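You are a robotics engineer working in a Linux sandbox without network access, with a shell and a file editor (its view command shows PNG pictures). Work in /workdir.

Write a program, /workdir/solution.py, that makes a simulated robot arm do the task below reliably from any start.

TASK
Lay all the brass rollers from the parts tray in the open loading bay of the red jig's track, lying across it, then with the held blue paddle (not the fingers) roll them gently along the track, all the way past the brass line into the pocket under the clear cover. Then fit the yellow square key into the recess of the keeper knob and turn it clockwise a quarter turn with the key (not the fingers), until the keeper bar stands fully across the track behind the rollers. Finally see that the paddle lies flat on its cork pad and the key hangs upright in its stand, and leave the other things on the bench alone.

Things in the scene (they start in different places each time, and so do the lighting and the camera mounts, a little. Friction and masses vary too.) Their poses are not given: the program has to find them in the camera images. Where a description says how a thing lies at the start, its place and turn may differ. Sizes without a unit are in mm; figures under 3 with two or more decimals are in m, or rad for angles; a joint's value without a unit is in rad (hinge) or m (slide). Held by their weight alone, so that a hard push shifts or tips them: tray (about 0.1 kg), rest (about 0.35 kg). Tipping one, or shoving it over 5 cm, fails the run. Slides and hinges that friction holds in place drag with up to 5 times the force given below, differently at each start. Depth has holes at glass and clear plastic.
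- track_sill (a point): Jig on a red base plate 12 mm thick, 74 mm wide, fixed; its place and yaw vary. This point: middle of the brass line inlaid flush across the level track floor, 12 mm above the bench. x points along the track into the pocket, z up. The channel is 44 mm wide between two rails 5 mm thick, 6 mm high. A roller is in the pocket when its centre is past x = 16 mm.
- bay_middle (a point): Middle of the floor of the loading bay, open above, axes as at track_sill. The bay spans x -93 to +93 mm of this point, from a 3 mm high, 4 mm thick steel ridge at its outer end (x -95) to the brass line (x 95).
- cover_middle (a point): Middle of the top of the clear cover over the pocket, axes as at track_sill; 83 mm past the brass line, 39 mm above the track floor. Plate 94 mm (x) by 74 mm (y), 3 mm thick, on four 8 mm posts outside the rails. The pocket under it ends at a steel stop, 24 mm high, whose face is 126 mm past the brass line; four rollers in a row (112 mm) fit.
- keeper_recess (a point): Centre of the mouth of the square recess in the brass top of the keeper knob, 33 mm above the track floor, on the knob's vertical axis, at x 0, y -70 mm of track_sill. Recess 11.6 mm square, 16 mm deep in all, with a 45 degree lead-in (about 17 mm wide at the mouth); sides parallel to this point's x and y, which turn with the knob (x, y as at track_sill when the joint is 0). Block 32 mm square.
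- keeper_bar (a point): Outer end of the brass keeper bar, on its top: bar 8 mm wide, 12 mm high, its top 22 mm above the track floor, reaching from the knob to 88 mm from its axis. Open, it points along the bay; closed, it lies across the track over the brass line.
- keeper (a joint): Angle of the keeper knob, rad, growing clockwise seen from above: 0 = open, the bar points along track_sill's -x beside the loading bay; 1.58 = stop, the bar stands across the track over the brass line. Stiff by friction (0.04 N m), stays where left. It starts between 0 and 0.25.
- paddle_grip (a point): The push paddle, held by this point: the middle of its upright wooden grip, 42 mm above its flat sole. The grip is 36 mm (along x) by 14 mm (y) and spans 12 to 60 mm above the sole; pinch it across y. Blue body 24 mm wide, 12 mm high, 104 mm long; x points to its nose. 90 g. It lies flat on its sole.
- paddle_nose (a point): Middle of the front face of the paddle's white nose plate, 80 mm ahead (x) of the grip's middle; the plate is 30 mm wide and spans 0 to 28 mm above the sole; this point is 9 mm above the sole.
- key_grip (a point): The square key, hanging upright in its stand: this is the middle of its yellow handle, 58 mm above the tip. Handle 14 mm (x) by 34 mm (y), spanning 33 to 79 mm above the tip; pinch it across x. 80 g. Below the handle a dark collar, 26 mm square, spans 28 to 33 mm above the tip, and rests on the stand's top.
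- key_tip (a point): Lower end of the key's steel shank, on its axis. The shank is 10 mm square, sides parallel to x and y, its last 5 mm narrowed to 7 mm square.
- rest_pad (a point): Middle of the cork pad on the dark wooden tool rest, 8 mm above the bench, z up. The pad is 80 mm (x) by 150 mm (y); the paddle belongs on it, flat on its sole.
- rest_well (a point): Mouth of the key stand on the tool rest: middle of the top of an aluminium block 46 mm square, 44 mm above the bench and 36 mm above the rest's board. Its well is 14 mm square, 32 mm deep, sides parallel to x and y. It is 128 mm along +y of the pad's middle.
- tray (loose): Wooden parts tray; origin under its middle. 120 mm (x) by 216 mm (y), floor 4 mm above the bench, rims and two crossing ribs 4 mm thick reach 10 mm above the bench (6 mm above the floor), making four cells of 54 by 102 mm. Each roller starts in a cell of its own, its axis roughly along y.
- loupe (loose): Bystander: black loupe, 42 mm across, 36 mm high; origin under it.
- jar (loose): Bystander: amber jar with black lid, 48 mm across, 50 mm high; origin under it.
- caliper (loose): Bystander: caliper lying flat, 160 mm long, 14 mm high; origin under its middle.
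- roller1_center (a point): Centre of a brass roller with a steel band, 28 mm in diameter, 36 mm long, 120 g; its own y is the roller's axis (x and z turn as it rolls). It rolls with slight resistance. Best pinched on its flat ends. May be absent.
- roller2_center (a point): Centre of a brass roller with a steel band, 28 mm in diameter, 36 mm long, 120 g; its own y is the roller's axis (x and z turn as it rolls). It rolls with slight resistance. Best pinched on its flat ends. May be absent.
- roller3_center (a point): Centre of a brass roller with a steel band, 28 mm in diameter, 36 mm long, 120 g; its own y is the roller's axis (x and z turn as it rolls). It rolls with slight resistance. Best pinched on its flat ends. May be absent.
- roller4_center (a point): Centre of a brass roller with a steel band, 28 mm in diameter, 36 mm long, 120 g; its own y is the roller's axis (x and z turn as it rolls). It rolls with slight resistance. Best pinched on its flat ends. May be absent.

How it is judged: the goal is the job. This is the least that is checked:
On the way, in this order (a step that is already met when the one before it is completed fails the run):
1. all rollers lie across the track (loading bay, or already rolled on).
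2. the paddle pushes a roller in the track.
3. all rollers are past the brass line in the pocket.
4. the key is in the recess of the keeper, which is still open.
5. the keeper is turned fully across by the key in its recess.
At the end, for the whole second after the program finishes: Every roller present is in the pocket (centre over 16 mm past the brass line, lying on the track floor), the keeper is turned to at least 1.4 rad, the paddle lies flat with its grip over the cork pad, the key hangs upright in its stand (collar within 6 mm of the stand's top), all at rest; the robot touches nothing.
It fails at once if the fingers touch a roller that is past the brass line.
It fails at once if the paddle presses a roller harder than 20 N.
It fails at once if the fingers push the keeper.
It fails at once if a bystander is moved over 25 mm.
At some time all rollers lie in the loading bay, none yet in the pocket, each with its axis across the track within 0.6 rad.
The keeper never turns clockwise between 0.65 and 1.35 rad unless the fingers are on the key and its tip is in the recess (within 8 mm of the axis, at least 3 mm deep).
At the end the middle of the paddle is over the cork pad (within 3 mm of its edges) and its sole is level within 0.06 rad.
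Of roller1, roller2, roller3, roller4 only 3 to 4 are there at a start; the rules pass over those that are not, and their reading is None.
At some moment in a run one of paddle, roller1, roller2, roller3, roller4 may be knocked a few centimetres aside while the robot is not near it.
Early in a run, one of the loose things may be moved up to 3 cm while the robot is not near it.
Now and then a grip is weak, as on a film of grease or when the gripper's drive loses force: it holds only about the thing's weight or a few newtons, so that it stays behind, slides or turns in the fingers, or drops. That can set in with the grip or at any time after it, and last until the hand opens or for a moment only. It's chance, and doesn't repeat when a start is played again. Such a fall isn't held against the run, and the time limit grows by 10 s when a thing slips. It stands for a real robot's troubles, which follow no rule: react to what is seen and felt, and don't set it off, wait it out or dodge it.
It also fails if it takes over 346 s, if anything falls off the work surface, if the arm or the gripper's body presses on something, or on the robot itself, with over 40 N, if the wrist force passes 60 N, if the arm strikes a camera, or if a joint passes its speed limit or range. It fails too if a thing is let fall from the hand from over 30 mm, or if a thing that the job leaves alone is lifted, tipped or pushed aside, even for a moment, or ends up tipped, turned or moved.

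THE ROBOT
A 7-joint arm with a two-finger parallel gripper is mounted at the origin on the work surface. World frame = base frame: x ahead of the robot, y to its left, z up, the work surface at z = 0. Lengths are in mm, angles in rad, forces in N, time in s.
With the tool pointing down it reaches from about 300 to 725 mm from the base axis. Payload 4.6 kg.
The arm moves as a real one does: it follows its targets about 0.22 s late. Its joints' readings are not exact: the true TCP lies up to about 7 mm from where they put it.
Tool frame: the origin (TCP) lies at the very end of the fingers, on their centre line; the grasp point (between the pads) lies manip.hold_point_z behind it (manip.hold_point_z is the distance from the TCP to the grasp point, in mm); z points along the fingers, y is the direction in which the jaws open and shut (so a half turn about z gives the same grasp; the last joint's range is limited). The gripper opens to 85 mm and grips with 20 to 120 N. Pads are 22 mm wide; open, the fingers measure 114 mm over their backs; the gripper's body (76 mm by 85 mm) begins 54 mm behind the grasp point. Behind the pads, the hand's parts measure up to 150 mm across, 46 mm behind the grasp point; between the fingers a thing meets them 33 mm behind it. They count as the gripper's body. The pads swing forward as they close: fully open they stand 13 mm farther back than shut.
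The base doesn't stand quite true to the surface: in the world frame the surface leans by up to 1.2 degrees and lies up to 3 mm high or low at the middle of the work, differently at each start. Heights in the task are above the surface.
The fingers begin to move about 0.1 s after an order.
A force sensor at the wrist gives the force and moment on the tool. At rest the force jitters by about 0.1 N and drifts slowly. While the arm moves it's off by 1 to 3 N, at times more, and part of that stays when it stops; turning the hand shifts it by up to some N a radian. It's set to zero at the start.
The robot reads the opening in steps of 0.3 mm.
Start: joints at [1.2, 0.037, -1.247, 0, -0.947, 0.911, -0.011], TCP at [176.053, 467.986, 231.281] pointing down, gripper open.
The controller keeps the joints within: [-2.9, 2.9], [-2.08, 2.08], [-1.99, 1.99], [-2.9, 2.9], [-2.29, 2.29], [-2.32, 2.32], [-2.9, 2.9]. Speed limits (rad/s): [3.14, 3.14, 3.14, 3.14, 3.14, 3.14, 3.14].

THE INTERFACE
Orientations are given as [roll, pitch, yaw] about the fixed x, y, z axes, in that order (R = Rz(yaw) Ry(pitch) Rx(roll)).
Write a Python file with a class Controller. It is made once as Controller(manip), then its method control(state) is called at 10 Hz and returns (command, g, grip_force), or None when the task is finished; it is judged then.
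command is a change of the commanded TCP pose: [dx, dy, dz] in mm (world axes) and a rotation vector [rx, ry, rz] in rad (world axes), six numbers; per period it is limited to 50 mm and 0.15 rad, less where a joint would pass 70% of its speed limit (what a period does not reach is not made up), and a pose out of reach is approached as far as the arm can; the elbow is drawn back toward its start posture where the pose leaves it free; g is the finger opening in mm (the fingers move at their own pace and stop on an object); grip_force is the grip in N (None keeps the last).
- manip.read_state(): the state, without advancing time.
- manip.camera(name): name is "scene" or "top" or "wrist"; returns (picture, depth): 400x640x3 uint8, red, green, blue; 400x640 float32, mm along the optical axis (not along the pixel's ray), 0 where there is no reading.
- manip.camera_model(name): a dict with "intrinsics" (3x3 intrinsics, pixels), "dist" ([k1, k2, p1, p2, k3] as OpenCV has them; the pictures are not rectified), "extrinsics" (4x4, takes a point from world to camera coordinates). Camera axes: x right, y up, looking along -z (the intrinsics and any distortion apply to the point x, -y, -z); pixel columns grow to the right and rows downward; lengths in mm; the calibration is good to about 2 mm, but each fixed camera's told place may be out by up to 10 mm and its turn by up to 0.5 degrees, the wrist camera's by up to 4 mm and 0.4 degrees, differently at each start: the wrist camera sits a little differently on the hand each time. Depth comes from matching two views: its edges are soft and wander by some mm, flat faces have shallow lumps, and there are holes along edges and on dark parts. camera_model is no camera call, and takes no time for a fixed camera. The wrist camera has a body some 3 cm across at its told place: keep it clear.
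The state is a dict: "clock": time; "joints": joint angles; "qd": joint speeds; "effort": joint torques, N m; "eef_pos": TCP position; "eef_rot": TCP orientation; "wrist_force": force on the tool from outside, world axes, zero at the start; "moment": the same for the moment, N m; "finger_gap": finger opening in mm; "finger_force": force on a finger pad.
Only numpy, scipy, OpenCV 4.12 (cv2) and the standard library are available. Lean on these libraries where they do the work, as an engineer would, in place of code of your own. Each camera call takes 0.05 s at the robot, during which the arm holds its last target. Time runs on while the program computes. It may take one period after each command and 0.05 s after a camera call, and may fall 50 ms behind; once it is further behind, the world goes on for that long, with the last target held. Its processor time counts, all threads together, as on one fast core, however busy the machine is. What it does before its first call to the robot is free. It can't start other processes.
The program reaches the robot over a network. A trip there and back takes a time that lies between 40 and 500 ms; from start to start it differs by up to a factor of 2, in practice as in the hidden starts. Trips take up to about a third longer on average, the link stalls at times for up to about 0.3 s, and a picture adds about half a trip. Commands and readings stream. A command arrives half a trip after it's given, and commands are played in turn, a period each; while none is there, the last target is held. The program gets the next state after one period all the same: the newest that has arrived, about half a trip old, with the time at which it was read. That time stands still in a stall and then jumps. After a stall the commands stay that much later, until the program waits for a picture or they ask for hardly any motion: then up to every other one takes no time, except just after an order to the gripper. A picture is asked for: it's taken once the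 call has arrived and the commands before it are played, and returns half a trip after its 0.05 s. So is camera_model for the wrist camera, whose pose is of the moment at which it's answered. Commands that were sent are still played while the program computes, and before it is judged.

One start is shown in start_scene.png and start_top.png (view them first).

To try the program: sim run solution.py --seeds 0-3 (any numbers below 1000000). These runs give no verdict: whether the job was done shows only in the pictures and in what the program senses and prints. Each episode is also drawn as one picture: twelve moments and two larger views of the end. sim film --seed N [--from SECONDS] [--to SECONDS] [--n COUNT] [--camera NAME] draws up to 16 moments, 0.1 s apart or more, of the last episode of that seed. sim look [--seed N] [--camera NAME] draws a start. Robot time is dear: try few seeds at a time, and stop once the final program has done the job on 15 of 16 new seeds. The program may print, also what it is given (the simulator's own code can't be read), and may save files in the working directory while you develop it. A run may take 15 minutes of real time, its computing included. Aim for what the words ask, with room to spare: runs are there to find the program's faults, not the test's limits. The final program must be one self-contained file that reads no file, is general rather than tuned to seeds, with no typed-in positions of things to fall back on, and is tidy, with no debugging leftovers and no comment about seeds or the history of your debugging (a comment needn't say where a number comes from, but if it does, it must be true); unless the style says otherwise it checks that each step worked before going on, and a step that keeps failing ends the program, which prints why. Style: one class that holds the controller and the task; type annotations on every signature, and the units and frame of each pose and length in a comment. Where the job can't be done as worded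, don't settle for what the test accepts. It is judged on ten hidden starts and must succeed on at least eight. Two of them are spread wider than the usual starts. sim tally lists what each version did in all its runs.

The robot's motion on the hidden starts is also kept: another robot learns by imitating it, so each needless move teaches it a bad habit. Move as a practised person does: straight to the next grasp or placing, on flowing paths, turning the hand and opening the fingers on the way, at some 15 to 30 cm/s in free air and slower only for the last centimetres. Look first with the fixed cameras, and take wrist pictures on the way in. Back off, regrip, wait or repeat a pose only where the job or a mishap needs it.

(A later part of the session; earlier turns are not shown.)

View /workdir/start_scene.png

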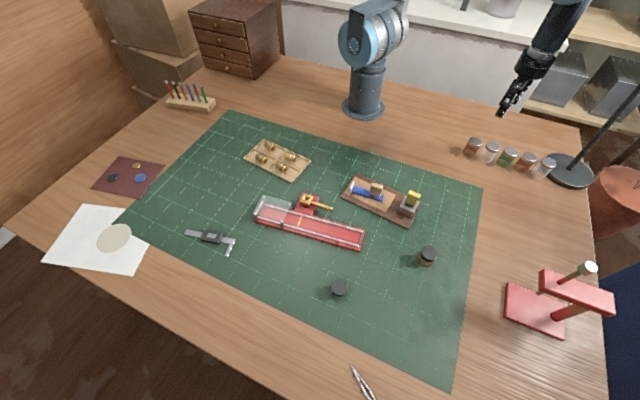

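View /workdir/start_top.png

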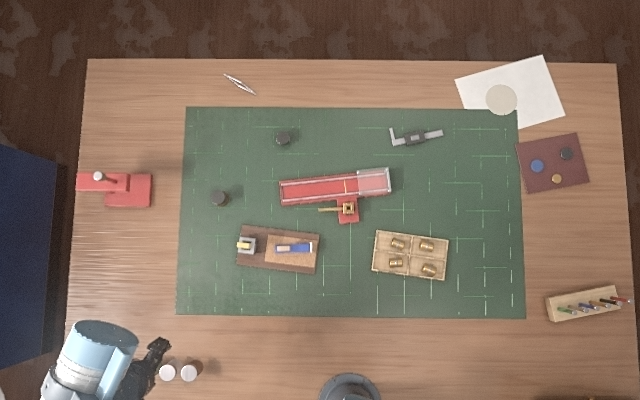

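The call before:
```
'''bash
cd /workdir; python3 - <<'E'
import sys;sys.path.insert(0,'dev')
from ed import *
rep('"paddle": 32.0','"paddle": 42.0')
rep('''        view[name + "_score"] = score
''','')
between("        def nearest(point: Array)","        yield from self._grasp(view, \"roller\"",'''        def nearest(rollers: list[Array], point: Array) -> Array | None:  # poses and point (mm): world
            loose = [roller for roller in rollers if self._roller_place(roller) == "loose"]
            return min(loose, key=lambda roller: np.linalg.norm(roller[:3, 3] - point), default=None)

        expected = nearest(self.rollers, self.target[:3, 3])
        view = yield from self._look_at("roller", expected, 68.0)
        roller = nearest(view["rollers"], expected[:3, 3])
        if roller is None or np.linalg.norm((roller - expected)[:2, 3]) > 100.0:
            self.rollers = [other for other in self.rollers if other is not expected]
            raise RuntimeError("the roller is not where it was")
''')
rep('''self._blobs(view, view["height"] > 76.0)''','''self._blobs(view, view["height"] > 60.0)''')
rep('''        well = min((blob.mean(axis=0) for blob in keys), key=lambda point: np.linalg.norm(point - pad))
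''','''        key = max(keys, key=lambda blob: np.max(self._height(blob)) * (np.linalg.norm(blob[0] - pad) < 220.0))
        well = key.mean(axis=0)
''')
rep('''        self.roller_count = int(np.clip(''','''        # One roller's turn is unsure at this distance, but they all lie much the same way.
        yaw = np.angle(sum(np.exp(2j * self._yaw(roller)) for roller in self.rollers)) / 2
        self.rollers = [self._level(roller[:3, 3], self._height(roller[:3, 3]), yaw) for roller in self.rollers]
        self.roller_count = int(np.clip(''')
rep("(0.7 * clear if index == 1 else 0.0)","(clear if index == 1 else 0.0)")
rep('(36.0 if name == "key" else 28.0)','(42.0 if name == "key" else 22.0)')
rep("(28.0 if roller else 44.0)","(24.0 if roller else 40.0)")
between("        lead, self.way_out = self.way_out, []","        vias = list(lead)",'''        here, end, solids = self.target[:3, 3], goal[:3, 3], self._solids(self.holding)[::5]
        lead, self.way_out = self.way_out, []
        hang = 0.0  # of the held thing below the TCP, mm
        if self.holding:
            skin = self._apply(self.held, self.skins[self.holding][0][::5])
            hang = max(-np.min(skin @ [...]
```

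```bash
cd /workdir; sed -n 330,720p solution.py
```

```text
"""Load the rollers into the jig, roll them home with the paddle, lock them in with the key.

Lengths are in mm, angles in rad, forces in N, moments in N m, times in s. A pose is a 4x4
matrix that takes a thing's own frame to the world frame, unless its comment names another.
A height is measured from the bench along the bench's normal. The things' own frames:
  jig     track_sill: x along the track into the pocket, z up from the track floor
  keeper  keeper_recess: the bar points along -x
  rest    rest_pad: the key stand lies along +y
  paddle  on the sole under the grip's middle, x toward the nose
  key     key_tip, z up the shank, x across the thin side of the handle
  roller  its centre, y along its axis, z as nearly up as can be
The fixed cameras find the things roughly; the wrist camera, set true against the fingers,
fits each thing's shape to its depth picture on the way in.
"""
from collections import Counter
from collections.abc import Callable, Generator, Sequence
from itertools import product
from typing import Any

import cv2
import numpy as np
from scipy.optimize import least_squares, linear_sum_assignment
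from scipy.spatial import KDTree
from scipy.spatial.transform import Rotation

Array = np.ndarray
View = dict[str, Any]
Command = tuple[Array, float, float]
Steps = Generator[Command, None, Any]

# Shapes as boxes (x0, x1, y0, y1, z0, z1), mm, each in its thing's own frame.
BOXES = {
    "jig": [(-197, 137, -37, 37, -12, 0), (-30, 30, -108, -30, -12, 0), (-192, -188, -22, 22, -4, 3),
            (-192, 130, 22, 27, -4, 6), (-192, 130, -27, -22, -4, 6)],
    "cover": [(36, 130, -37, 37, 36, 39), *((x, x + 8, y, y + 8, 0, 38) for x in (36, 122) for y in (-37, 29))],
    "keeper": [(-16, 16, -16, 16, -30, -3), (-88, 0, -4, 4, -23, -11)],
    "rest": [(-60, 60, -77.5, 155.5, -8, 0), (-23, 23, 105, 151, -4, 36)],
    "paddle": [(-26, 76, -12, 12, 0, 12), (74, 80, -15, 15, 0, 28), (-18, 18, -7, 7, 6, 60)],
    "key": [(-7, 7, -17, 17, 33, 79), (-13, 13, -13, 13, 28, 33), (-5, 5, -5, 5, 5, 30),
            (-3.5, 3.5, -3.5, 3.5, 0, 8)],
}
ROLLER_RADIUS, ROLLER_LENGTH = 14.0, 36.0  # mm
FLOOR_HEIGHT, PAD_HEIGHT = 12.0, 8.0  # track floor and cork pad, mm above the bench
RECESS = (0.0, -70.0, 33.0)  # mm, jig frame
WELL = (0.0, 128.0, 36.0)  # mm, rest frame
KEY_SEATED = 28.0  # depth of the key's tip in the well with the collar down, mm
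KEY_ENGAGED = 13.5  # depth of the key's tip in the recess for turning, mm
KEY_PLAY = 0.36  # the most that the hand turns before the keeper follows, rad
KEEPER_STOP, KEEPER_SHUT = 1.58, 1.5  # rad
NOSE_X, PADDLE_MIDDLE_X = 80.0, 28.0  # mm, paddle frame
STOP_X, COVER_X, POCKET_X = 126.0, 36.0, 19.0  # mm, jig frame; POCKET_X lets the bar pass
BAY_X, SLOT_PITCH = -95.0, 31.0  # middle and pitch of the row of rollers, mm, jig frame
SOLE_LIFT = 6.0  # paddle's sole over the track floor while it pushes, mm

PERIOD = 0.1  # s
FAST, SLOW, PUSHING, SINK = 280.0, 50.0, 55.0, 45.0  # mm/s; SINK is the descent during a picture
ACCELERATION = 700.0  # mm/s^2
TURN_RATE = 1.45  # rad/s
BYSTANDER_HEIGHT = 54.0  # mm
SHOULDER, WRIST_LENGTH, ARM_LENGTH = (0.0, 0.0, 295.0), 368.0, 812.0  # mm: world; wrist to TCP; at full stretch
INNER_REACH = 350.0  # paths keep this far from the base axis, mm
BUMP_FORCE = 22.0  # N
GRIP_FORCE = {"roller": 24.0, "paddle": 42.0, "key": 30.0}  # N; light, so that a jam slides the thing
OPENINGS = {"roller": (16.0, 7.0), "paddle": (26.0, 8.0), "key": (26.0, 8.0)}  # over the width, mm: roomy, tight
MAX_FAILURES, MAX_RUNS = 5, 14  # of one step
POINTING_DOWN = np.diag([1.0, -1.0, -1.0, 1.0])  # half turn about x
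MOVE_FLAT, MOVE_LEVEL, MOVE_FREE = (0, 1, 5), (0, 1, 2, 5), (0, 1, 2, 3, 4, 5)  # of x y z rx ry rz


class Controller:
    """Perception, motion and the job, which runs as a generator of 10 Hz commands."""

    def __init__(self, manip: Any) -> None:
        cv2.setNumThreads(1)
        self.manip = manip
        self.boxes = {name: np.array(boxes, float) for name, boxes in BOXES.items()}
        self.skins = {name: self._sample_skin(name) for name in (*BOXES, "roller")}
        self.lenses: dict[str, dict[str, Array]] = {}
        self.state: dict[str, Any] = {}
        self.target = np.eye(4)  # commanded TCP pose, world
        self.gap, self.grip_force = 85.0, 50.0  # commanded, mm and N
        self.mount = np.eye(4)  # wrist camera (OpenCV axes) in the tool frame
        self.bench = np.zeros(3)  # z = a x + b y + c, mm, world, as the wrist camera last saw it
        self.stations: list[tuple[Array, Array]] = []  # TCP point (mm, world) and bench plane, seen at rest
        self.poses: dict[str, Array] = {}  # jig, keeper, rest, paddle, key as last seen, world
        self.rollers: list[Array] = []  # poses of the rollers that are not in the hand, world
        self.roller_count = 0
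        self.holding: str | None = None
        self.held = np.eye(4)  # pose of the held thing in the tool frame
        self.held_width = 0.0  # mm between the pads
        self.picked = np.eye(4)  # pose at which the held thing was taken up, world
        self.free_force = np.zeros(3)  # wrist reading in free air, N, world
        self.way_out: list[Array] = []  # TCP points, world, that the next travel starts through
        self.behind_bay = np.zeros((0, 3))  # what stands under the paddle's tail: points, mm, jig frame
        self.checked = False
        self.job = self._run()

    def control(self, state: dict[str, Any]) -> Command | None:
        self.state = state
        return next(self.job, None)

    # ------------------------------------------------------------------ the job

    def _run(self) -> Steps:
        runs: Counter[str] = Counter()
        failures: Counter[str] = Counter()
        self.target = self._tool_pose(self.state)
        try:
            self._survey()
        except RuntimeError as trouble:
            print(f"Stopped: {trouble}")
            return
        while step := self._next_step():
            name = step.__name__.strip("_").replace("_", " ")
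            if failures[name] >= MAX_FAILURES or runs[name] >= MAX_RUNS:
                print(f"Stopped: '{name}' keeps failing ({runs[name]} tries, {failures[name]} mishaps)")
                return
            runs[name] += 1
            try:
                yield from step()
            except RuntimeError as trouble:
                failures[name] += 1
                print(f"{self.state['clock']:.1f} s, {name}: {trouble}")
        print("Done: rollers in the pocket, keeper shut, paddle and key put away")

    def _next_step(self) -> Callable[[], Steps] | None:
        """Choose what to do from what was last seen, so that a mishap just redoes its part."""
        places = [self._roller_place(roller) for roller in self.rollers]
        loaded = "loose" not in places and len(places) >= self.roller_count
        home = loaded and "bay" not in places
        shut = self._keeper_angle() > KEEPER_SHUT
        if self.holding == "roller":
            return self._lay_roller
        if self.holding and -self.held[2, 2] < np.cos(1.1):
            return self._lay_aside
        if self.holding == "paddle":
            usable = loaded and not home and not shut and self._held_true()
            return self._push_rollers if usable else self._stow_paddle
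        if self.holding == "key":
            return self._turn_keeper if home and not shut and self._held_true() else self._stow_key
        if "paddle" not in self.poses or "key" not in self.poses:
            return self._search
        if not shut:
            if not loaded:
                return self._fetch_roller if "loose" in places else self._search
            return self._fetch_key if home and self._paddle_stowed() else self._fetch_paddle
        if not self._key_stowed():
            return self._fetch_key
        if not self._paddle_stowed():
            return self._fetch_paddle
        return None if self.checked else self._check_rest

    def _fetch_roller(self) -> Steps:
        def nearest(rollers: list[Array], point: Array) -> Array | None:  # poses and point (mm): world
            loose = [roller for roller in rollers if self._roller_place(roller) == "loose"]
            return min(loose, key=lambda roller: np.linalg.norm(roller[:3, 3] - point), default=None)

        expected = nearest(self.rollers, self.target[:3, 3])
        view = yield from self._look_at("roller", expected, 68.0)
        roller = nearest(view["rollers"], expected[:3, 3])
        if roller is None or np.linalg.norm((roller - expected)[:2, 3]) > 100.0:
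            self.rollers = [other for other in self.rollers if other is not expected]
            raise RuntimeError("the roller is not where it was")
        yield from self._grasp(view, "roller", roller)

    def _lay_roller(self) -> Steps:
        yield from self._carry_over(self._free_slot(), 58.0, "jig")
        yield from self._set_down(self._free_slot())

    def _fetch_paddle(self) -> Steps:
        yield from self._fetch_tool("paddle", 70.0)

    def _fetch_key(self) -> Steps:
        yield from self._fetch_tool("key", 70.0)

    def _fetch_tool(self, name: str, standoff: float) -> Steps:  # standoff: mm over the grasp
        self.checked = False
        step = self._next_step()
        view = yield from self._look_at(name, self.poses[name], standoff)
        if name not in self.poses:
            raise RuntimeError(f"the {name} is not where it was")
        if self._next_step() == step:
            yield from self._grasp(view, name, self.poses[name])

    def _push_rollers(self) -> Steps:
        def paddle_at(nose_x: float, dip: float) -> Array:  # mm in the jig frame, rad nose down; world
            return self.poses["jig"] @ self._pose((nose_x, 0.0, SOLE_LIFT), (0, dip, 0)) @ self._pose((-NOSE_X, 0, 0))

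        def behind_rollers() -> Array:  # paddle pose, world, its tail raised over any bystander
            nose_x = min(self._in_jig(roller)[0, 3] for roller in self.rollers) - ROLLER_RADIUS - 6.0
            x, _, z = self.behind_bay[self.behind_bay[:, 0] > nose_x - 125.0].T
            least = min(np.max(np.arctan2(z + 5.0 - SOLE_LIFT, np.maximum(nose_x - 12.0 - x, 1.0)), initial=0.0), 0.6)
            for dip in np.arange(least, 0.65, 0.05):  # dipping the nose also brings the wrist within reach
                paddle = paddle_at(nose_x - 12.0 * np.sin(dip), dip)
                if self._stretch(self._pose((0.0, 0.0, 56.0)) @ self._tool_for(paddle)) < ARM_LENGTH - 18.0:
                    break
            return paddle

        yield from self._carry_over(behind_rollers(), 56.0, "jig")
        if self._next_step() != self._push_rollers:
            return
        start = self._tool_for(behind_rollers())
        end = self._tool_for(paddle_at(min(STOP_X - 2 * ROLLER_RADIUS * self.roller_count - 3.5, COVER_X - 6.0), 0.0))
        nose = self.held @ self._pose((NOSE_X, 0.0, 0.0))  # tool frame
        yield from self._glide([start[:3, 3] + 30.0 * self._up()], start, finish=8.0, aligned=20.0)
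        try:
            yield from self._glide([], end, speed=PUSHING, finish=25.0, finish_speed=25.0, limit=12.0, pivot=nose)
        finally:  # the rollers that have gone under the cover cannot be seen in depth
            nose_x = self._in_jig(self.target @ nose)[0, 3]
            was = sorted(self._in_jig(roller)[0, 3] for roller in self.rollers)[:self.roller_count]
            self.rollers = [self.poses["jig"] @ self._pose((max(x, nose_x + ROLLER_RADIUS * (2 * k + 1)), 0, ROLLER_RADIUS))
                            for k, x in enumerate(was)]
        self.way_out = [end[:3, 3] + self.poses["jig"][:3, :3] @ (-12.0, 0.0, 30.0)]
        yield from self._look(free_air=False)
        if any(self._roller_place(roller) != "pocket" for roller in self.rollers):
            raise RuntimeError("a roller is short of the pocket")

    def _stow_paddle(self) -> Steps:
        def on_pad() -> Array:  # paddle pose, world, lengthwise on the pad
            ways = [self.poses["rest"] @ self._pose((0.0, -5.0, 0.0), (0, 0, yaw)) @ self._pose((-PADDLE_MIDDLE_X, 0, 0))
                    for yaw in (-np.pi / 2, np.pi / 2)]
            return min(ways, key=lambda paddle: self._effort(self._tool_for(paddle)))

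        yield from self._carry_over(on_pad(), 58.0, "rest")
        yield from self._set_down(on_pad())

    def _turn_keeper(self) -> Steps:
        def in_recess() -> Array:  # key pose, world, its tip in the mouth
            turned = [self.poses["keeper"] @ self._pose(turn=(0, 0, k * np.pi / 2)) for k in range(4)]
            return min(turned, key=lambda key: abs(self._wrist_turn(self._tool_for(key))))

        yield from self._carry_over(in_recess(), 30.0, "jig", sink=False)
        if self._next_step() != self._turn_keeper:
            return
        yield from self._insert(in_recess(), KEY_ENGAGED)
        yield from self._twist(KEEPER_STOP - self._keeper_angle() + KEY_PLAY)
        yield from self._look(free_air=False)
        if self._keeper_angle() < KEEPER_SHUT and self._held_true():
            yield from self._twist(min(KEEPER_STOP - self._keeper_angle() + 0.05, 0.35))
            yield from self._look(free_air=False)
        yield from self._twist(-0.12)  # take the load off the shank before it is drawn out
        if self._keeper_angle() < KEEPER_SHUT:
            yield from self._release()
            raise RuntimeError("the keeper did not turn all the way")

    def _stow_key(self) -> Steps:
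        def in_well() -> Array:  # key pose, world, its tip in the mouth
            turned = [self.poses["rest"] @ self._pose(WELL, (0, 0, k * np.pi / 2)) for k in range(4)]
            return min(turned, key=lambda key: self._effort(self._tool_for(key)))

        yield from self._carry_over(in_well(), 48.0, "rest")
        yield from self._insert(in_well(), KEY_SEATED - 1.0)
        yield from self._release()

    def _lay_aside(self) -> Steps:
        """Put a toppled tool down on a clear patch of bench, where the hand has room to right it."""
        name, lying = self.holding, self.target @ self.held
        clutter = self._clutter(5.5)
        clutter = clutter[np.linalg.norm((clutter - lying[:3, 3])[:, :2], axis=1) > 30.0]
        spots = np.mgrid[360:700:20, -360:361:20].reshape(2, -1).T.astype(float)
        room = KDTree(np.vstack([clutter, self._solids(name)])[:, :2]).query(spots)[0]  # mm
        merit = np.minimum(room, 110.0) - 0.08 * np.linalg.norm(spots - lying[:2, 3], axis=1)
        spot = spots[np.argmax(merit - 1000.0 * (np.linalg.norm(spots, axis=1) > 680.0))]
        skin = self.skins[name][0] @ lying[:3, :3].T
        lying[:3, 3] = -np.array([*(skin[:, :2].min(axis=0) + skin[:, :2].max(axis=0)) / 2, skin[:, 2].min()])
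        clutter = np.vstack([clutter[self._height(clutter) > 16.0], self._solids(name)])

        def cost(pose: Array) -> float:  # of laying it at pose (world) and righting it from there
            tool, width, _ = self._grasps(name, pose)[2]
            clashes = self._clashes(clutter, tool, width + 26.0)
< truncated lines 271-982 >
...llowness - 0.4 * yellowness.max(), 0.0)
        return float(along @ line / line.sum()) if yellowness.max() > 15.0 else 0.0

    def _fit_rest(self, view: View, spare: Array, tool: Array) -> None:  # tool: TCP pose, world
        old = self.poses["rest"]
        rest = self._level(old[:3, 3], PAD_HEIGHT, self._yaw(old))
        if self._is_over("rest", tool, 45.0):
            flats = (np.abs(view["height"] - PAD_HEIGHT) < 1.2) | (np.abs(view["height"] - PAD_HEIGHT - WELL[2]) < 1.5)
            fitted = self._fit_fixture(view, spare, "rest", rest, spare & flats & ~view["red"])
            rest = rest if fitted is None else fitted
        for name in ("paddle", "key"):
            if name in self.poses and self._near("rest", old, self.poses[name][None, :3, 3], 5.0)[0]:
                self.poses[name] = rest @ np.linalg.inv(old) @ self.poses[name]
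        self.poses["rest"] = rest
        self._claim(view, spare, "rest", rest, 2.5)

    def _fit_tool(self, view: View, spare: Array, name: str, wanted: bool) -> None:
        """Fit the paddle or key where it was; failing that, wherever its colour shows."""
        points = view["points"][spare]

        def judged(guess: Array, free: Sequence[int]) -> tuple[float, Array]:  # poses: world
            pose = self._fit(name, guess, points, free, (6.0, 1.5))
            seen, refuted = self._match(view, name, pose)
            return seen - 2.0 * refuted, pose

        fits = []
        if name in self.poses:
            if not wanted and self._match(view, name, self.poses[name])[1] < 0.12:
                self._claim(view, spare, name, self.poses[name], 8.0)
                return
            fits = [judged(self.poses[name], MOVE_LEVEL)]
        if not fits or fits[0][0] < 0.5:
            fits += [judged(guess, MOVE_FREE) for guess in self._tool_guesses(view, spare, name)]
        score, pose = max(fits, key=lambda fit: fit[0], default=(0.0, np.eye(4)))
        if score > 0.2 and np.cos(0.2) < pose[:3, 2] @ self._up() < np.cos(0.01):
            level = judged(self._level(pose[:3, 3], self._height(pose[:3, 3]), self._yaw(pose)), MOVE_LEVEL)
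            score, pose = level if level[0] > score - 0.05 else (score, pose)
        if score > (0.3 if wanted else 0.45):
            self.poses[name] = pose
            self._claim(view, spare, name, pose, 4.0)
        elif wanted:
            self.poses.pop(name, None)

    def _tool_guesses(self, view: View, spare: Array, name: str) -> list[Array]:
        """Poses (world) that the paddle or key may have, upright or toppled, given its colour."""
        guesses = []
        if name == "key":
            guesses = [self.poses[socket] @ self._pose(tip, (0, 0, yaw)) for yaw in (0.0, np.pi / 2)
                       for socket, tip in (("keeper", (0, 0, -16.0)), ("rest", np.subtract(WELL, (0, 0, KEY_SEATED))))]
            guesses = [guess for guess in guesses if self._match(view, name, guess)[0] > 0.1]
        for blob in self._blobs(view, spare & view[name], closing=9)[:2 if name == "key" else 1]:
            if len(blob) < 150:
                break
            middle, yaw = self._axis(blob)
            top = np.percentile(self._height(blob), 75)
            if name == "paddle":
                lies = [((0, 0, 0), (38.0, 0, 12.0)), ((np.pi / 2, 0, 0), (26.0, 12.0, 6.0)),
                        ((-np.pi / 2, 0, 0), (26.0, -12.0, 6.0))]
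                yaws = (0.0, np.pi)
            else:
                lies = [((0, -np.pi / 2, 0), (7.0, 0, 56.0)), ((np.pi / 2, 0, 0), (0, 17.0, 56.0))]
                yaws = np.arange(4) * np.pi / 2
            guesses += [self._level(middle, top, yaw + extra) @ self._pose(turn=turn) @ self._pose(np.negative(face))
                        for extra, (turn, face) in product(yaws, lies)]
        return guesses

    def _fit_rollers(self, view: View, spare: Array) -> None:
        """Fit a cylinder under each brass crest."""
        height = np.where(spare, cv2.medianBlur(view["height"], 5), 0.0).astype(np.float32)
        pixel = (view["pose"][2, 3] - 30.0) / view["lens"]["intrinsics"][0, 0]  # mm
        window = np.ones((2 * int(11.0 / pixel) + 1,) * 2, np.uint8)
        crest = (height > 22.0) & (height > cv2.dilate(height, window) - 3.5)
        points = view["points"][spare & (view["height"] > 12.0)]
        found = []
        for blob, brass in zip(*self._blobs(view, crest, tally=view["brass"])):
            if brass < 0.3 or not 120.0 < len(blob) * pixel ** 2 < 1300.0:
                continue
            middle, yaw = self._axis(blob)
            if np.linalg.norm((middle - self.poses["keeper"][:3, 3])[:2]) < 31.0:
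                continue  # the knob is brass too, and of a roller's size
            top = np.percentile(self._height(blob), 80)
            guesses = [self._level(middle, top - ROLLER_RADIUS, yaw + turn) for turn in (np.pi / 2, 0.0)]
            guesses.append(self._level(middle, top - ROLLER_LENGTH / 2, 0.0) @ self._pose(turn=(np.pi / 2, 0, 0)))
            for guess in guesses:
                roller = self._fit("roller", guess, points, (0, 1, 2, 3, 5), (2.0, 1.0), count=350)
                seen, refuted = self._match(view, "roller", roller)
                close = self._distance("roller", roller, blob)
                if seen > 0.5 and refuted < 0.06 and np.mean(np.abs(close) < 1.2) > 0.85:
                    if all(np.linalg.norm((other - roller)[:3, 3]) > 22.0 for other in found):
                        found.append(roller @ self._pose(turn=(0, np.arctan2(roller[2, 0], roller[2, 2]), 0)))
                    break
        view["rollers"] = found
        self._track_rollers(view, found)

    def _track_rollers(self, view: View, found: list[Array]) -> None:
        """Merge the rollers found in a view (poses, world) with the earlier sightings."""
        self.roller_count = min(max(self.roller_count, len(found) + (self.holding == "roller")), 4)
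        apart = np.array([[np.linalg.norm((new - old)[:3, 3]) for old in self.rollers] for new in found])
        apart = apart.reshape(len(found), len(self.rollers))  # mm
        pairs = {old: new for new, old in zip(*linear_sum_assignment(np.minimum(apart, 30.0))) if apart[new, old] < 26.0}
        moved = [new for new in range(len(found)) if new not in pairs.values()]
        rollers, unseen = [found[new] for new in moved], []
        for old, roller in enumerate(self.rollers):
            place = self._roller_place(roller)
            if old in pairs:
                from_afar = place != "loose" and "jig" not in view["located"] and apart[pairs[old], old] < 9.0
                rollers.append(roller if from_afar else found[pairs[old]])
            elif place == "pocket" or self._match(view, "roller", roller)[1] < 0.4:
                unseen.append((apart[moved, old].min(initial=np.inf), old))
        # With more sightings than rollers, those nearest to one that has moved are out of date.
        surplus = len(rollers) + len(unseen) + (self.holding == "roller") - self.roller_count
        self.rollers = rollers + [self.rollers[old] for rank, (distance, old) in enumerate(sorted(unseen))
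                                  if rank >= surplus or distance > 110.0]

    # ------------------------------------------------------------------ shapes

    @staticmethod
    def _box_distance(boxes: Array, points: Array) -> Array:
        """Signed distance (mm) from points to a union of boxes given in the same frame."""
        beyond = [np.maximum(boxes[:, 2 * k, None] - points[:, k], points[:, k] - boxes[:, 2 * k + 1, None])
                  for k in range(3)]
        outside = np.sqrt(sum(np.maximum(side, 0.0) ** 2 for side in beyond))
        return (outside + np.minimum(np.maximum.reduce(beyond), 0.0)).min(axis=0)

    def _distance(self, name: str, pose: Array, points: Array) -> Array:
        """Signed distance (mm) from points (world) to the surface of a thing at pose (world)."""
        local = (points - pose[:3, 3]) @ pose[:3, :3]
        if name != "roller":
            return self._box_distance(self.boxes[name], local)
        radial = np.hypot(local[:, 0], local[:, 2]) - ROLLER_RADIUS
        axial = np.abs(local[:, 1]) - ROLLER_LENGTH / 2
        return np.hypot(np.maximum(radial, 0.0), np.maximum(axial, 0.0)) + np.minimum(np.maximum(radial, axial), 0.0)

    def _near(self, name: str, pose: Array, points: Array, margin: float) -> Array:
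        """Mask of the points (world) within margin (mm) of a thing at pose (world)."""
        skin = self._apply(pose, self.skins[name][0])
        low, high = skin.min(axis=0) - margin - 2.0, skin.max(axis=0) + margin + 2.0
        near = (points[:, 0] > low[0]) & (points[:, 0] < high[0]) & (points[:, 1] > low[1]) & (points[:, 1] < high[1])
        near[near] = self._distance(name, pose.astype(np.float32), points[near]) < margin
        return near

    def _sample_skin(self, name: str) -> tuple[Array, Array]:
        """Points (mm) on a thing's surface and their normals, in its own frame."""
        pitch = 5.0 if name in ("jig", "cover", "rest") else 2.5
        grid = np.mgrid[-200.3:160:pitch, -103.3:160:pitch, -33.3:85:pitch].reshape(3, -1).T
        distance = self._distance(name, np.eye(4), grid)
        grid, distance = grid[np.abs(distance) < pitch / 2], distance[np.abs(distance) < pitch / 2]
        normals = np.column_stack([self._distance(name, np.eye(4), grid + 0.01 * axis) - distance for axis in np.eye(3)])
        normals /= np.linalg.norm(normals, axis=1, keepdims=True) + 1e-12
        return grid - normals * distance[:, None], normals

    def _fit(self, name: str, pose: Array, points: Array, free: Sequence[int], scales: Sequence[float],
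             frame: Array | None = None, count: int = 600) -> Array:
        """Move a thing from pose (world) onto points (mm, world), at ever finer scales (mm).

        It may move along the free axes of frame (world), which is its own frame by default.
        """
        for scale in scales:
            near = points[::max(len(points) // (8 * count), 1)] if scale > 2.0 else points
            near = near[self._near(name, pose, near, 3.0 * scale)]
            if len(near) < 30:
                break
            near = near[::max(len(near) // count, 1)].astype(float)
            axes = pose if frame is None else frame
            within = np.linalg.inv(axes) @ pose

            def moved(values: Array) -> Array:  # values: mm, turns as mm at a 50 mm lever
                twist = np.zeros(6)
                twist[list(free)] = values
                return axes @ self._pose(twist[:3], twist[3:] / 50.0) @ within

            def misfit(values: Array) -> Array:  # mm; a weak pull keeps unseen directions still
                return np.concatenate([self._distance(name, moved(values), near), 0.1 * values])

            pose = moved(least_squares(misfit, np.zeros(len(free)), loss="soft_l1", f_scale=0.4 * scale,
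                                       max_nfev=10, ftol=2e-3, x_scale=4.0 * scale).x)
        return pose

    def _pixels(self, view: View, points: Array) -> tuple[Array, Array, Array, Array]:
        """Rows, columns and depths (mm) of those points (mm, world) in a picture, and which they are."""
        local, lens = (points - view["pose"][:3, 3]) @ view["pose"][:3, :3], view["lens"]
        pixels = cv2.projectPoints(local, np.zeros(3), np.zeros(3), lens["intrinsics"], lens["dist"])[0][:, 0]
        inside = np.all((pixels >= 0) & (pixels < (639, 399)), axis=1) & (np.abs(local[:, :2]).max(axis=1) < 1.5 * local[:, 2])
        columns, rows = np.rint(pixels[inside]).astype(int).T
        return rows, columns, local[inside, 2], inside

    def _match(self, view: View, name: str, pose: Array) -> tuple[float, float]:
        """Shares of the near side of a thing at pose (world) that a view confirms and refutes."""
        points, normals = self._apply(pose, self.skins[name][0]), self.skins[name][1] @ pose[:3, :3].T
        sight = view["pose"][:3, 3] - points
        facing = np.sum(sight * normals, axis=1) / np.linalg.norm(sight, axis=1)
        points, weight = points[facing > 0.3], facing[facing > 0.3]
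        rows, columns, depth, inside = self._pixels(view, points)
        share = weight[inside] / weight.sum()
        return (float(share[np.abs(view["depth"][rows, columns] - depth) < 3.5].sum()),
                float(share[view["nearest"][rows, columns] - depth > 5.0].sum()))

    # ------------------------------------------------------------------ frames

    @staticmethod
    def _pose(shift: Sequence[float] = (0.0, 0.0, 0.0), turn: Sequence[float] = (0.0, 0.0, 0.0)) -> Array:
        """Pose from a shift (mm) and a rotation vector (rad)."""
        pose = np.eye(4)
        pose[:3, :3], pose[:3, 3] = cv2.Rodrigues(np.array(turn, float))[0], shift
        return pose

    @staticmethod
    def _apply(pose: Array, points: Array) -> Array:  # points: mm, from the pose's own frame
        return points @ pose[:3, :3].T + pose[:3, 3]

    @staticmethod
    def _yaw(pose: Array) -> float:  # rad, of the x axis seen from above
        return float(np.arctan2(pose[1, 0], pose[0, 0]))

    @staticmethod
    def _axis(points: Array) -> tuple[Array, float]:  # middle (mm, world) and yaw of the long axis
        longest = np.linalg.eigh(np.cov(points[:, :2].T))[1][:, 1]
        return points.mean(axis=0), float(np.arctan2(longest[1], longest[0]))

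    def _tool_pose(self, state: dict[str, Any]) -> Array:  # TCP pose, world, as read
        return self._pose(state["eef_pos"], Rotation.from_euler("xyz", state["eef_rot"]).as_rotvec())

    def _split(self, tool: Array) -> Array:
        """Tilt about world x and y, and yaw (rad) of a TCP pose (world) from pointing down."""
        upright = tool @ POINTING_DOWN
        axis = np.cross((0.0, 0.0, 1.0), upright[:3, 2])
        tilt = axis * np.arctan2(np.linalg.norm(axis), upright[2, 2]) / max(np.linalg.norm(axis), 1e-12)
        return np.array([tilt[0], tilt[1], self._yaw(self._pose(turn=-tilt) @ upright)])

    def _join(self, point: Sequence[float], angles: Array) -> Array:
        """TCP pose (world) at a point (mm, world), with angles as _split gives them."""
        return self._pose(point, (*angles[:2], 0.0)) @ self._pose(turn=(0, 0, angles[2])) @ POINTING_DOWN

    def _up(self) -> Array:  # the bench's normal, world
        normal = np.array([-self.bench[0], -self.bench[1], 1.0])
        return normal / np.linalg.norm(normal)

    def _height(self, points: Array) -> Any:  # points: mm, world; mm above the bench
        return points[..., 2] - points[..., :2] @ self.bench[:2] - self.bench[2]

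    def _level(self, point: Array, height: float, yaw: float) -> Array:
        """Pose (world) square to the bench, at a point's x and y (mm, world) and a height (mm)."""
        z = point[:2] @ self.bench[:2] + self.bench[2] + height
        return self._pose((*point[:2], z), (self.bench[1], -self.bench[0], 0.0)) @ self._pose(turn=(0, 0, yaw))
```

```text
    def _keeper_angle(self) -> float:  # rad, clockwise from open
        return -self._yaw(self._in_jig(self.poses["keeper"]))

    def _paddle_stowed(self) -> bool:
        local = np.linalg.inv(self.poses["rest"]) @ self.poses["paddle"]
        x, y, z = self._apply(local, np.array([PADDLE_MIDDLE_X, 0.0, 0.0]))
        return abs(x) < 28.0 and abs(y) < 45.0 and abs(z) < 3.0 and local[2, 2] > np.cos(0.05)

    def _key_stowed(self) -> bool:
        local = np.linalg.inv(self.poses["rest"]) @ self.poses["key"]
        off = self._apply(local, np.array([0.0, 0.0, KEY_SEATED])) - WELL
        return np.hypot(off[0], off[1]) < 6.0 and abs(off[2]) < 3.5 and local[2, 2] > np.cos(0.2)

    def _held_true(self) -> bool:
        """Whether the paddle or key sits in the fingers well enough to work with."""
        grip = (0.0, 0.0, 42.0 if self.holding == "paddle" else 58.0)
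        off = self._apply(self.held, np.array(grip)) + (0.0, 0.0, self.manip.hold_point_z)
        return -self.held[2, 2] > np.cos(0.2) and np.linalg.norm(off) < 12.0

    # ------------------------------------------------------------------ handling

    def _grasps(self, name: str, pose: Array) -> list[tuple[Array, float, float]]:
        """Ways to hold a thing at pose (world): TCP pose (world), width (mm), how awkward."""
        def lean(angle: float) -> Array:
            return POINTING_DOWN @ self._pose(turn=(0, angle, 0))

        quarter = self._pose(turn=(0, 0, np.pi / 2))
        if name == "roller" and abs(pose[2, 1]) > 0.8:
            upright = self._level(pose[:3, 3], self._height(pose[:3, 3]), 0.0)
            return [(upright @ self._pose(turn=(0, 0, yaw)) @ lean(0.95) @ self._pose((0, 0, 3.0)),
                     2 * ROLLER_RADIUS, 0.0) for yaw in np.arange(8) * np.pi / 4]
        if name == "roller":
            low = pose @ self._pose((0.0, 0.0, -6.0))
            ways = [(low @ lean(angle), ROLLER_LENGTH, abs(angle) * 3) for angle in (0.0, 0.4, -0.4)]
            ways += [(low @ self._pose((x, 0, 2.0)) @ POINTING_DOWN, ROLLER_LENGTH, 1.5) for x in (6.0, -6.0)]
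            ways += [(low @ quarter @ POINTING_DOWN, 2 * ROLLER_RADIUS, 3.0)]
        elif pose[2, 2] > 0.7:
            grip = self._pose((0.0, 0.0, (42.0 if name == "paddle" else 58.0) - self.manip.hold_point_z))
            ways = [(pose @ grip @ (POINTING_DOWN if name == "paddle" else quarter @ POINTING_DOWN), 14.0, 0.0)]
        else:
            return self._toppled_grasps(name, pose)
        half = self._pose(turn=(0, 0, np.pi))
        return ways + [(tool @ half, width, awkward) for tool, width, awkward in ways]

    def _toppled_grasps(self, name: str, pose: Array) -> list[tuple[Array, float, float]]:
        """As _grasps, for a paddle or key on its side.

        The first ways lean the hand halfway, so that it leans the other way once the thing is
        upright. The later ones come straight down and only serve to move it out of a corner.
        """
        frames = [pose @ self._pose((0.0, 0.0, 40.0 if name == "paddle" else 54.0), (0, 0, k * np.pi / 2))
                  for k in range(4)]
        side = max(range(4), key=lambda k: frames[k][2, 0])  # the one with x up
        width = ((14.0, 36.0) if name == "paddle" else (34.0, 14.0))[side % 2]
        leaning, plumb = (frames[side] @ POINTING_DOWN @ self._pose(turn=(0, -angle, 0)) for angle in (np.pi / 4, np.pi / 2))
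        holds = [(leaning, width, 0.0), (plumb, width, 6.0)]
        if name == "paddle" and side % 2:
            for x in (36.0, 54.0):  # across its body
                across = plumb @ self._pose(turn=(0, 0, np.pi / 2))
                across[:3, 3] = self._apply(pose, np.array([x, 0.0, 6.0]))
                holds.append((across, 12.0, 6.5))
        holds += [(tool @ self._pose(turn=(0, 0, np.pi)), width, awkward) for tool, width, awkward in holds[1:]]
        ways = []
        for tool, width, awkward in holds:
            lowest = np.min(self._height(self._apply(tool, np.array([[11.0, 0.0, 0.0], [-11.0, 0.0, 0.0]]))))
            deepest = min((lowest - 2.0) / -tool[2, 2], 6.0)  # of the TCP past the middle of the grip, mm
            ways += [(tool @ self._pose((0.0, 0.0, deepest - back)), width, awkward + 0.3 * back) for back in (0, 2.5, 5)]
        return ways

    def _solids(self, but: str | None) -> Array:
        """Surface points (mm, world) of the known things but one, with the cover that depth misses."""
        things = [(name, pose) for name, pose in self.poses.items() if name != but]
        things += [("cover", self.poses["jig"])] + [("roller", roller) for roller in self.rollers if but != "roller"]
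        return np.vstack([self._apply(pose, self.skins[name][0]) for name, pose in things])

    def _wrist_turn(self, tool: Array) -> float:  # tool: TCP pose, world; rad from facing outward
        turn = self._split(tool)[2] - np.arctan2(tool[1, 3], tool[0, 3])
        return float(np.arctan2(np.sin(turn), np.cos(turn)))

    def _effort(self, tool: Array) -> float:
        """How hard a TCP pose (world) is to take up; the job's own poses face ahead or right."""
        tilt_x, tilt_y, yaw = self._split(tool)
        stretch = self._stretch(tool)
        strain = max(310.0 - stretch, stretch - (ARM_LENGTH - 50.0), 0.0) / 6.0
        return abs(yaw + 0.9) + np.hypot(tilt_x, tilt_y) + strain + 10.0 * (abs(self._wrist_turn(tool)) > 2.6)

    def _stretch(self, tool: Array) -> float:  # tool: TCP pose, world; mm from shoulder to wrist
        return float(np.linalg.norm(tool[:3, 3] - WRIST_LENGTH * tool[:3, 2] - SHOULDER))

    def _clashes(self, points: Array, tool: Array, gap: float) -> int:
        """Count the points (mm, world) in the way of the hand at a TCP pose (world) and gap (mm)."""
        local = self._apply(np.linalg.inv(tool), points)
        parts = [(-12, 12, gap / 2, gap / 2 + 8.5, -14, -1), (-12, 12, gap / 2, gap / 2 + 15, -52, -14),
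                 (-21, 21, 0, gap / 2 + 38, -110, -52), (-42, 42, 0, 48, -250, -73), (40, 110, 0, 45, -170, -120)]
        local[:, 1] = np.abs(local[:, 1])
        return int(np.sum(self._box_distance(np.array(parts, float), local) < 1.5))

    def _look_at(self, name: str, pose: Array, standoff: float) -> Steps:
        """Travel to standoff (mm) over the grasp of a thing at pose (world) and look."""
        tool, width, _ = min(self._grasps(name, pose), key=lambda way: self._effort(way[0]) + way[2])
        gap, solids = width + OPENINGS[name][0], self._solids(name)
        over = self._level(tool[:3, 3], self._height(tool[:3, 3]) + standoff, self._split(tool)[2]) @ POINTING_DOWN
        while self._clashes(solids, over @ self._pose((0.0, 0.0, 30.0)), gap):
            over[2, 3] += 15.0
        yield from self._travel(over, gap=gap)
        return (yield from self._look(wanted=(name,), sink=True))

    def _choose_grasp(self, view: View, name: str, pose: Array) -> tuple[Array, float, float]:
        """Easiest clear grasp of a thing at pose (world): TCP pose (world), width and opening (mm)."""
        seen = view["points"][view["scene"] & (view["height"] > 2.5)][::3]
        seen = seen[np.linalg.norm(seen - pose[:3, 3], axis=1) < 220.0]
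        seen, known = seen[self._distance(name, pose, seen) > 4.0], self._solids(name)
        known = np.vstack([known, self._apply(pose, self.skins[name][0])])
        if name != "roller" and pose[2, 2] < 0.7:  # a leaning hand reaches beyond the wrist picture
            clutter = self._clutter(20.0)
            known = np.vstack([known, clutter[self._distance(name, pose, clutter) > 45.0]])
        ways = [(self._effort(tool) + awkward + 3.0 / room, tool, width, width + room)
                for (tool, width, awkward), room in product(self._grasps(name, pose), OPENINGS[name])]
        for cost, tool, width, gap in sorted(ways, key=lambda way: way[0]):
            stages = [tool] + [tool @ self._pose((0.0, 0.0, -35.0))] * bool(tool[2, 2] > -0.95)
            if cost < 12.0 and all(self._clashes(seen, stage, gap) < 6 and not self._clashes(known, stage, gap)
                                   for stage in stages):
                return tool, width, gap
        raise RuntimeError(f"the fingers have no room around the {name}")

    def _grasp(self, view: View, name: str, pose: Array) -> Steps:
        """Come down on a thing at pose (world), close on it and check that it is held."""
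        tool, width, self.gap = self._choose_grasp(view, name, pose)
        aligned = 22.0 if name == "roller" else 40.0  # the last stretch, with the thing between the pads, mm
        vias = [tool[:3, 3] - tool[:3, 2] * (aligned + 12.0)]
        if tool[2, 2] > -0.95 or np.linalg.norm((tool - self.target)[:2, 3]) > 45.0:
            above = max(self._height(self.target[:3, 3]), 115.0 if tool[2, 2] > -0.95 else 80.0) - self._height(vias[0])
            vias.insert(0, vias[0] + max(above, 1.0) * self._up())
            aligned += above
        yield from self._glide(vias, tool, finish=8.0, aligned=aligned)
        yield from self._settle(7.0)
        opening = self.gap
        self.gap, self.grip_force = max(width - 12.0, 0.0), GRIP_FORCE[name]
        if name == "paddle":
            yield from self._wait(1)
            self._check_behind_bay()  # while the fingers close
        for _ in range(15):
            yield from self._wait(1)
            if self.state["finger_gap"] < width + 2.5:
                break
        self.way_out = [tool[:3, 3] + (42.0 if name == "key" else 22.0) * self._up()]
        if self.state["finger_gap"] > width + 4.0:
            self.gap = opening
            yield from self._wait(4)
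            raise RuntimeError(f"the fingers do not close on the {name}")
        self.rollers = [other for other in self.rollers if other is not pose]
        self.holding, self.held_width, self.picked = name, width, pose
        self.held = np.linalg.inv(tool) @ pose

    def _put_back(self, name: str, pose: Array) -> None:
        """Note that a thing is out of the hand and should be at pose (world)."""
        self.holding = None
        if name == "roller":
            self.rollers.append(pose)
        else:
            self.poses[name] = pose

    def _tool_for(self, pose: Array) -> Array:
        """TCP pose (world) that brings the held thing to pose (world)."""
        if self.holding != "roller":
            return pose @ np.linalg.inv(self.held)
        held = self.held @ self._pose(turn=(0, self._roll_to_level(), 0))
        tools = [pose @ self._pose(turn=(0, 0, yaw)) @ np.linalg.inv(held) for yaw in (0.0, np.pi)]
        return min(tools, key=self._effort)

    def _roll_to_level(self) -> float:  # rad about the held roller's axis that puts the hand on top
        return float(np.arctan2(-self.held[2, 0], -self.held[2, 2]))

    def _carry_over(self, pose: Array, standoff: float, place: str, sink: bool = True) -> Steps:
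        """Carry the held thing to standoff (mm) over pose (world), and locate the place afresh."""
        over = self._tool_for(pose)
        over[:3, 3] += standoff * self._up()
        yield from self._travel(over)
        view = yield from self._look(sink=sink)
        if place not in view["located"]:
            yield from self._glide([], self._pose(50.0 * self._up()) @ self.target)
            yield from self._look()
            raise RuntimeError(f"the {place} cannot be made out")

    def _set_down(self, pose: Array) -> Steps:
        """Lower the held thing to just over pose (world) and let go."""
        tool = self._tool_for(pose)
        tool[:3, 3] += 1.0 * self._up()
        yield from self._glide([tool[:3, 3] + 30.0 * self._up()], tool, finish=8.0, finish_speed=40.0, aligned=18.0)
        yield from self._settle(3.5)
        yield from self._release()

    def _release(self) -> Steps:
        roller = self.holding == "roller"
        self._put_back(self.holding, self.target @ self.held)
        self.gap = max(self.held_width, self.state["finger_gap"]) + (9.0 if roller else 20.0)
        self.way_out = [self.target[:3, 3] - self.target[:3, 2] * (24.0 if roller else 40.0)]
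        yield from self._wait(2)

    def _side_step(self, force: Array) -> Array:
        """Move (mm, world) that gives way to the level part of a force (N, world)."""
        side = force - self._up() * (force @ self._up())
        size = np.linalg.norm(side)
        return side * min(0.03 * max(size - 2.0, 0.0), 0.5) / max(size, 1e-6)

    def _insert(self, mouth: Array, depth: float) -> Steps:
        """Feed the key from pose mouth (world) depth mm into its hole, yielding sideways."""
        tool, up = self._tool_for(mouth), mouth[:3, 2]
        yield from self._glide([tool[:3, 3] + 14.0 * up], tool, finish=4.0, finish_speed=22.0, aligned=6.0, stop=False)
        self.way_out = [tool[:3, 3] + 12.0 * up]
        fed = 0.0  # mm
        for _ in range(50):
            force = self.state["wrist_force"] - self.free_force
            feed = min((1.5 if fed < 13.0 else 3.5) * np.clip(1.0 - force @ up / 8.0, -0.5, 1.0), depth - fed)
            fed += feed
            yield from self._step(self._pose(self._side_step(force) - feed * up) @ self.target)
            reached = (tool[:3, 3] - self.state["eef_pos"]) @ up
            if reached > depth - 3.0 and force @ up < 8.0 and fed > depth - 0.5:
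                self.way_out = [self.target[:3, 3] + (depth + 12.0) * up]
                return
        raise RuntimeError("the key does not go in")

    def _twist(self, angle: float) -> Steps:
        """Turn the key by angle (rad) clockwise about its shank, or until the keeper's stop is felt."""
        up, rest_moment = self._up(), self.state["moment"].copy()
        left, rate = abs(angle), 0.03  # rad, rad per period
        while left > 1e-3 and (self.state["moment"] - rest_moment) @ up < 0.35:
            if self.state["finger_gap"] > self.held_width + 5.0:  # the key is prising a weak grip open
                break
            rate = min(rate + 0.03, 0.11, max(0.25 * left, 0.03 if angle > 0 else 0.06), left)
            left -= rate
            tip = self._pose((self.target @ self.held)[:3, 3])
            turn = tip @ self._pose(turn=-np.sign(angle) * rate * up) @ np.linalg.inv(tip)
            give = self._pose(self._side_step((self.state["wrist_force"] - self.free_force) * 0.5))
            yield from self._step(give @ turn @ self.target)
        self.way_out = [self.target[:3, 3] + (KEY_ENGAGED + 12.0) * up]

    # ------------------------------------------------------------------ motion

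    def _step(self, target: Array) -> Steps:
        """Command one period's move to a TCP pose (world); notice if the held thing is gone."""
        turn = Rotation.from_matrix(target[:3, :3] @ self.target[:3, :3].T).as_rotvec()
        command = np.concatenate([target[:3, 3] - self.target[:3, 3], turn])
        self.target = target
        yield command, self.gap, self.grip_force
        if self.holding and self.state["finger_gap"] < self.held_width - 6.0:
            name, fallen = self.holding, self._tool_pose(self.state) @ self.held
            if np.linalg.norm((fallen - self.picked)[:2, 3]) < 45.0:
                fallen = self.picked
            else:  # a guess, high enough for the next picture to take in where it may have bounced
                fallen = self._level(fallen[:3, 3], 60.0, self._yaw(fallen))
            self._put_back(name, fallen)
            self.way_out = [self.target[:3, 3] + 20.0 * self._up()] * bool(self._height(self.target[:3, 3]) < 70.0)
            raise RuntimeError(f"the {name} slipped out of the fingers")

    def _wait(self, periods: int) -> Steps:
        for _ in range(periods):
            yield from self._step(self.target)

    def _settle(self, tolerance: float, sink: bool = False) -> Steps:
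        """Let the arm catch up to within tolerance (mm, turns counted at a 150 mm lever).

        With sink the hand goes on down meanwhile, and its lag in height does not count.
        """
        for period in range(15):
            tool = self._tool_pose(self.state)
            lag = np.linalg.norm((self.target - tool)[:2 if sink else 3, 3])
            if lag + 150.0 * Rotation.from_matrix(self.target[:3, :3].T @ tool[:3, :3]).magnitude() < tolerance:
                return
            yield from self._step(self._pose((0.0, 0.0, -SINK * PERIOD * (sink and period < 5))) @ self.target)
        self.target = self._tool_pose(self.state)  # the arm did not get there: go on from where it is

    def _travel(self, goal: Array, gap: float | None = None) -> Steps:
        """Arc through free air to a TCP pose (world); the fingers go to gap (mm) on the way."""
        here, end, solids = self.target[:3, 3], goal[:3, 3], self._solids(self.holding)[::5]
        lead, self.way_out = self.way_out, []
        hang = 0.0  # of the held thing below the TCP, mm
        if self.holding:
            skin = self._apply(self.held, self.skins[self.holding][0][::5])
            hang = max(-np.min(skin @ tool[2, :3]) for tool in (self.target, goal))
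            load = self._apply(self.target, skin)
            beside = KDTree(load[:, :2]).query(solids[:, :2], distance_upper_bound=25.0)[0] < 25.0
            rise = np.max(solids[beside, 2], initial=-np.inf) - load[:, 2].min()  # to clear its neighbours, mm
            if rise > (lead[-1][2] - here[2] if lead else 0.0):
                lead = [here + rise * self._up()]
        start = lead[-1] if lead else here
        line = np.linspace(start, end, 41)
        reach = 100.0 if self.holding == "paddle" else 50.0  # of the hand and its load from the path, mm
        near = KDTree(line[:, :2]).query(solids[:, :2], distance_upper_bound=reach)[0] < reach
        cruise = np.max(self._height(solids[near]), initial=BYSTANDER_HEIGHT) + hang + 16.0
        vias = list(lead)
        span = np.linalg.norm(end[:2] - start[:2])
        if span > 40.0:
            if self._height(start) < cruise:
                vias = lead[:-1] + [start + (cruise - self._height(start)) * self._up()]
            inner = line[np.argmin(np.linalg.norm(line[:, :2], axis=1))].copy()
            if np.linalg.norm(inner[:2]) < min(INNER_REACH, *np.linalg.norm(line[[0, -1], :2], axis=1) - 10.0):
                inner[:2] *= (INNER_REACH + 30.0) / np.linalg.norm(inner[:2])
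                vias.append(inner + max(cruise - self._height(inner), 0.0) * self._up())
            if self._height(end) < cruise - 8.0:
                vias.append(end + (cruise - self._height(end)) * self._up())
        clear = np.linalg.norm(start - self.target[:3, 3])
        yield from self._glide(vias, goal, clear=clear, gap=gap)

    def _glide(self, vias: Sequence[Array], goal: Array, speed: float = FAST, finish: float = 0.0,
               finish_speed: float = SLOW, clear: float = 0.0, aligned: float = 0.0, gap: float | None = None,
               limit: float = BUMP_FORCE, stop: bool = True, pivot: Array | None = None) -> Steps:
        """Move to a TCP pose (world) past via points (mm, world), with the corners rounded.

        The hand turns after the first `clear` mm and before the last `aligned` mm; the last
        `finish` mm go at finish_speed (mm/s). A force over limit (N) backs the hand off.
        The path is that of the TCP, or of the origin of pivot (a pose in the tool frame).
        """
        lever = np.zeros(3) if pivot is None else pivot[:3, 3]
        corners = [self._apply(self.target, lever), *vias, self._apply(goal, lever)]
        path = [corners[0]]
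        share = np.linspace(0.0, 1.0, 12)[:, None]
        for index in range(1, len(corners) - 1):
            before, corner, after = path[-1], corners[index], corners[index + 1]
            room = np.linalg.norm(before - corner) - (clear if index == 1 else 0.0)
            entry = corner + (before - corner) * np.clip(room, 0.0, 90.0) / max(np.linalg.norm(before - corner), 1e-6)
            leave = corner + (after - corner) * min(0.5, 60.0 / max(np.linalg.norm(after - corner), 1e-6))
            path.extend((1 - share) ** 2 * entry + 2 * share * (1 - share) * corner + share ** 2 * leave)
        path = np.array([*path, corners[-1]])
        along = np.concatenate([[0.0], np.cumsum(np.linalg.norm(np.diff(path, axis=0), axis=1) + 1e-4)])
        length = along[-1]
        marks = np.linspace(0.0, length, 200)  # mm along the path
        first, last = self._split(self.target), self._split(goal)
        turn_from = min(0.8 * clear, 0.5 * length)
        turn_to = max(length - aligned, turn_from + 0.3 * length)
        phase = np.clip((marks - turn_from) / (turn_to - turn_from), 0.0, 1.0)
        phase = 0.5 * phase + 0.25 * (1.0 - np.cos(np.pi * phase))
        sweep = np.linalg.norm((last - first) * (2.0, 2.0, 1.0))  # tilting swings the whole wrist
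        pace = np.minimum(speed, TURN_RATE / (sweep * np.gradient(phase, marks) + 1e-9))
        pace[marks > length - finish] = np.minimum(pace, finish_speed)[marks > length - finish]
        pace[0], pace[-1] = 0.0, (0.0 if stop else finish_speed)
        pace = np.sqrt(np.min(pace ** 2 + 2 * ACCELERATION * np.abs(marks[:, None] - marks), axis=1))
        times = np.concatenate([[0.0], np.cumsum(2 * np.diff(marks) / (pace[1:] + pace[:-1]))])
        limit += np.linalg.norm(self.state["wrist_force"] - self.free_force)
        trail = [self.target]
        for time in np.linspace(0.0, times[-1], int(np.ceil(times[-1] / PERIOD)) + 1)[1:]:
            mark = np.interp(time, times, marks)
            if gap is not None and mark >= min(clear, length):
                self.gap = gap
            point = [np.interp(mark, along, path[:, axis]) for axis in range(3)]
            trail.append(self._join(point, first + (last - first) * np.interp(mark, marks, phase)) @ self._pose(-lever))
            yield from self._step(trail[-1])
            if np.linalg.norm(self.state["wrist_force"] - self.free_force) > limit:
                for pose in trail[-3:-12:-2]:
                    yield from self._step(pose)
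                yield from self._settle(3.0)
                raise RuntimeError("the hand ran into something")

    # ------------------------------------------------------------------ pictures

    def _lens(self, camera: str) -> dict[str, Array]:
        """Intrinsics, pixel rays (unit depth) and told pose (world) of a camera, OpenCV axes."""
        if camera not in self.lenses:
            model = self.manip.camera_model(camera)
            pixels = np.mgrid[:400, :640][::-1].reshape(2, -1).T.astype(np.float32)
            rays = cv2.undistortPoints(pixels[:, None].copy(), model["intrinsics"], model["dist"])
            self.lenses[camera] = {**model, "pose": np.linalg.inv(model["extrinsics"]) @ POINTING_DOWN,
                                   "rays": cv2.convertPointsToHomogeneous(rays).reshape(400, 640, 3)}
        return self.lenses[camera]

    def _view(self, camera: str, picture: tuple[Array, Array], pose: Array) -> View:
        """Points (mm, world), heights (mm) and colour masks of a picture from camera pose (world)."""
        lens, (rgb, depth) = self._lens(camera), picture
        depth = cv2.medianBlur(depth, 3)
        points = cv2.transform(lens["rays"] * depth[..., None], pose[:3])
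        smooth = cv2.blur(depth, (3, 3))
        slope = cv2.magnitude(cv2.Sobel(smooth, -1, 1, 0), cv2.Sobel(smooth, -1, 0, 1)) / 8
        sound = (depth > 0) & (slope < 3.0 * depth / lens["intrinsics"][0, 0])  # not a blurred edge
        sample = points[::6, ::6][sound[::6, ::6]].astype(float)
        reach = np.linalg.norm(sample[:, :2] - pose[:2, 3], axis=1) < max(pose[2, 3], 280.0)
        sample = sample[reach & (np.abs(sample[:, 2]) < 35.0)]
        if len(sample) < 200:
            raise RuntimeError(f"the {camera} camera does not see the bench")
        rows = np.column_stack([sample[:, :2], np.ones(len(sample))])
        plane = self.bench + (0.0, 0.0, np.percentile(sample[:, 2] - rows @ self.bench, 15))
        for below in (12.0, 12.0, 8.0, 6.0, 4.0, 3.0, 2.0, 2.0):  # the bench is the lowest surface
            above = sample[:, 2] - rows @ plane
            on = (above > -below) & (above < 2.0)
            plane = np.linalg.lstsq(rows[on], sample[on, 2], rcond=None)[0]
        height = cv2.transform(points, np.array([[-plane[0], -plane[1], 1.0, -plane[2]]]))
        hsv = cv2.cvtColor(rgb, cv2.COLOR_RGB2HSV)

        def colour(hue_from: int, hue_to: int, saturation: int, value: int) -> Array:
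            return cv2.inRange(hsv, (hue_from, saturation, value), (hue_to, 255, 255)) > 0

        return {"lens": lens, "pose": pose, "rgb": rgb, "depth": depth,
```

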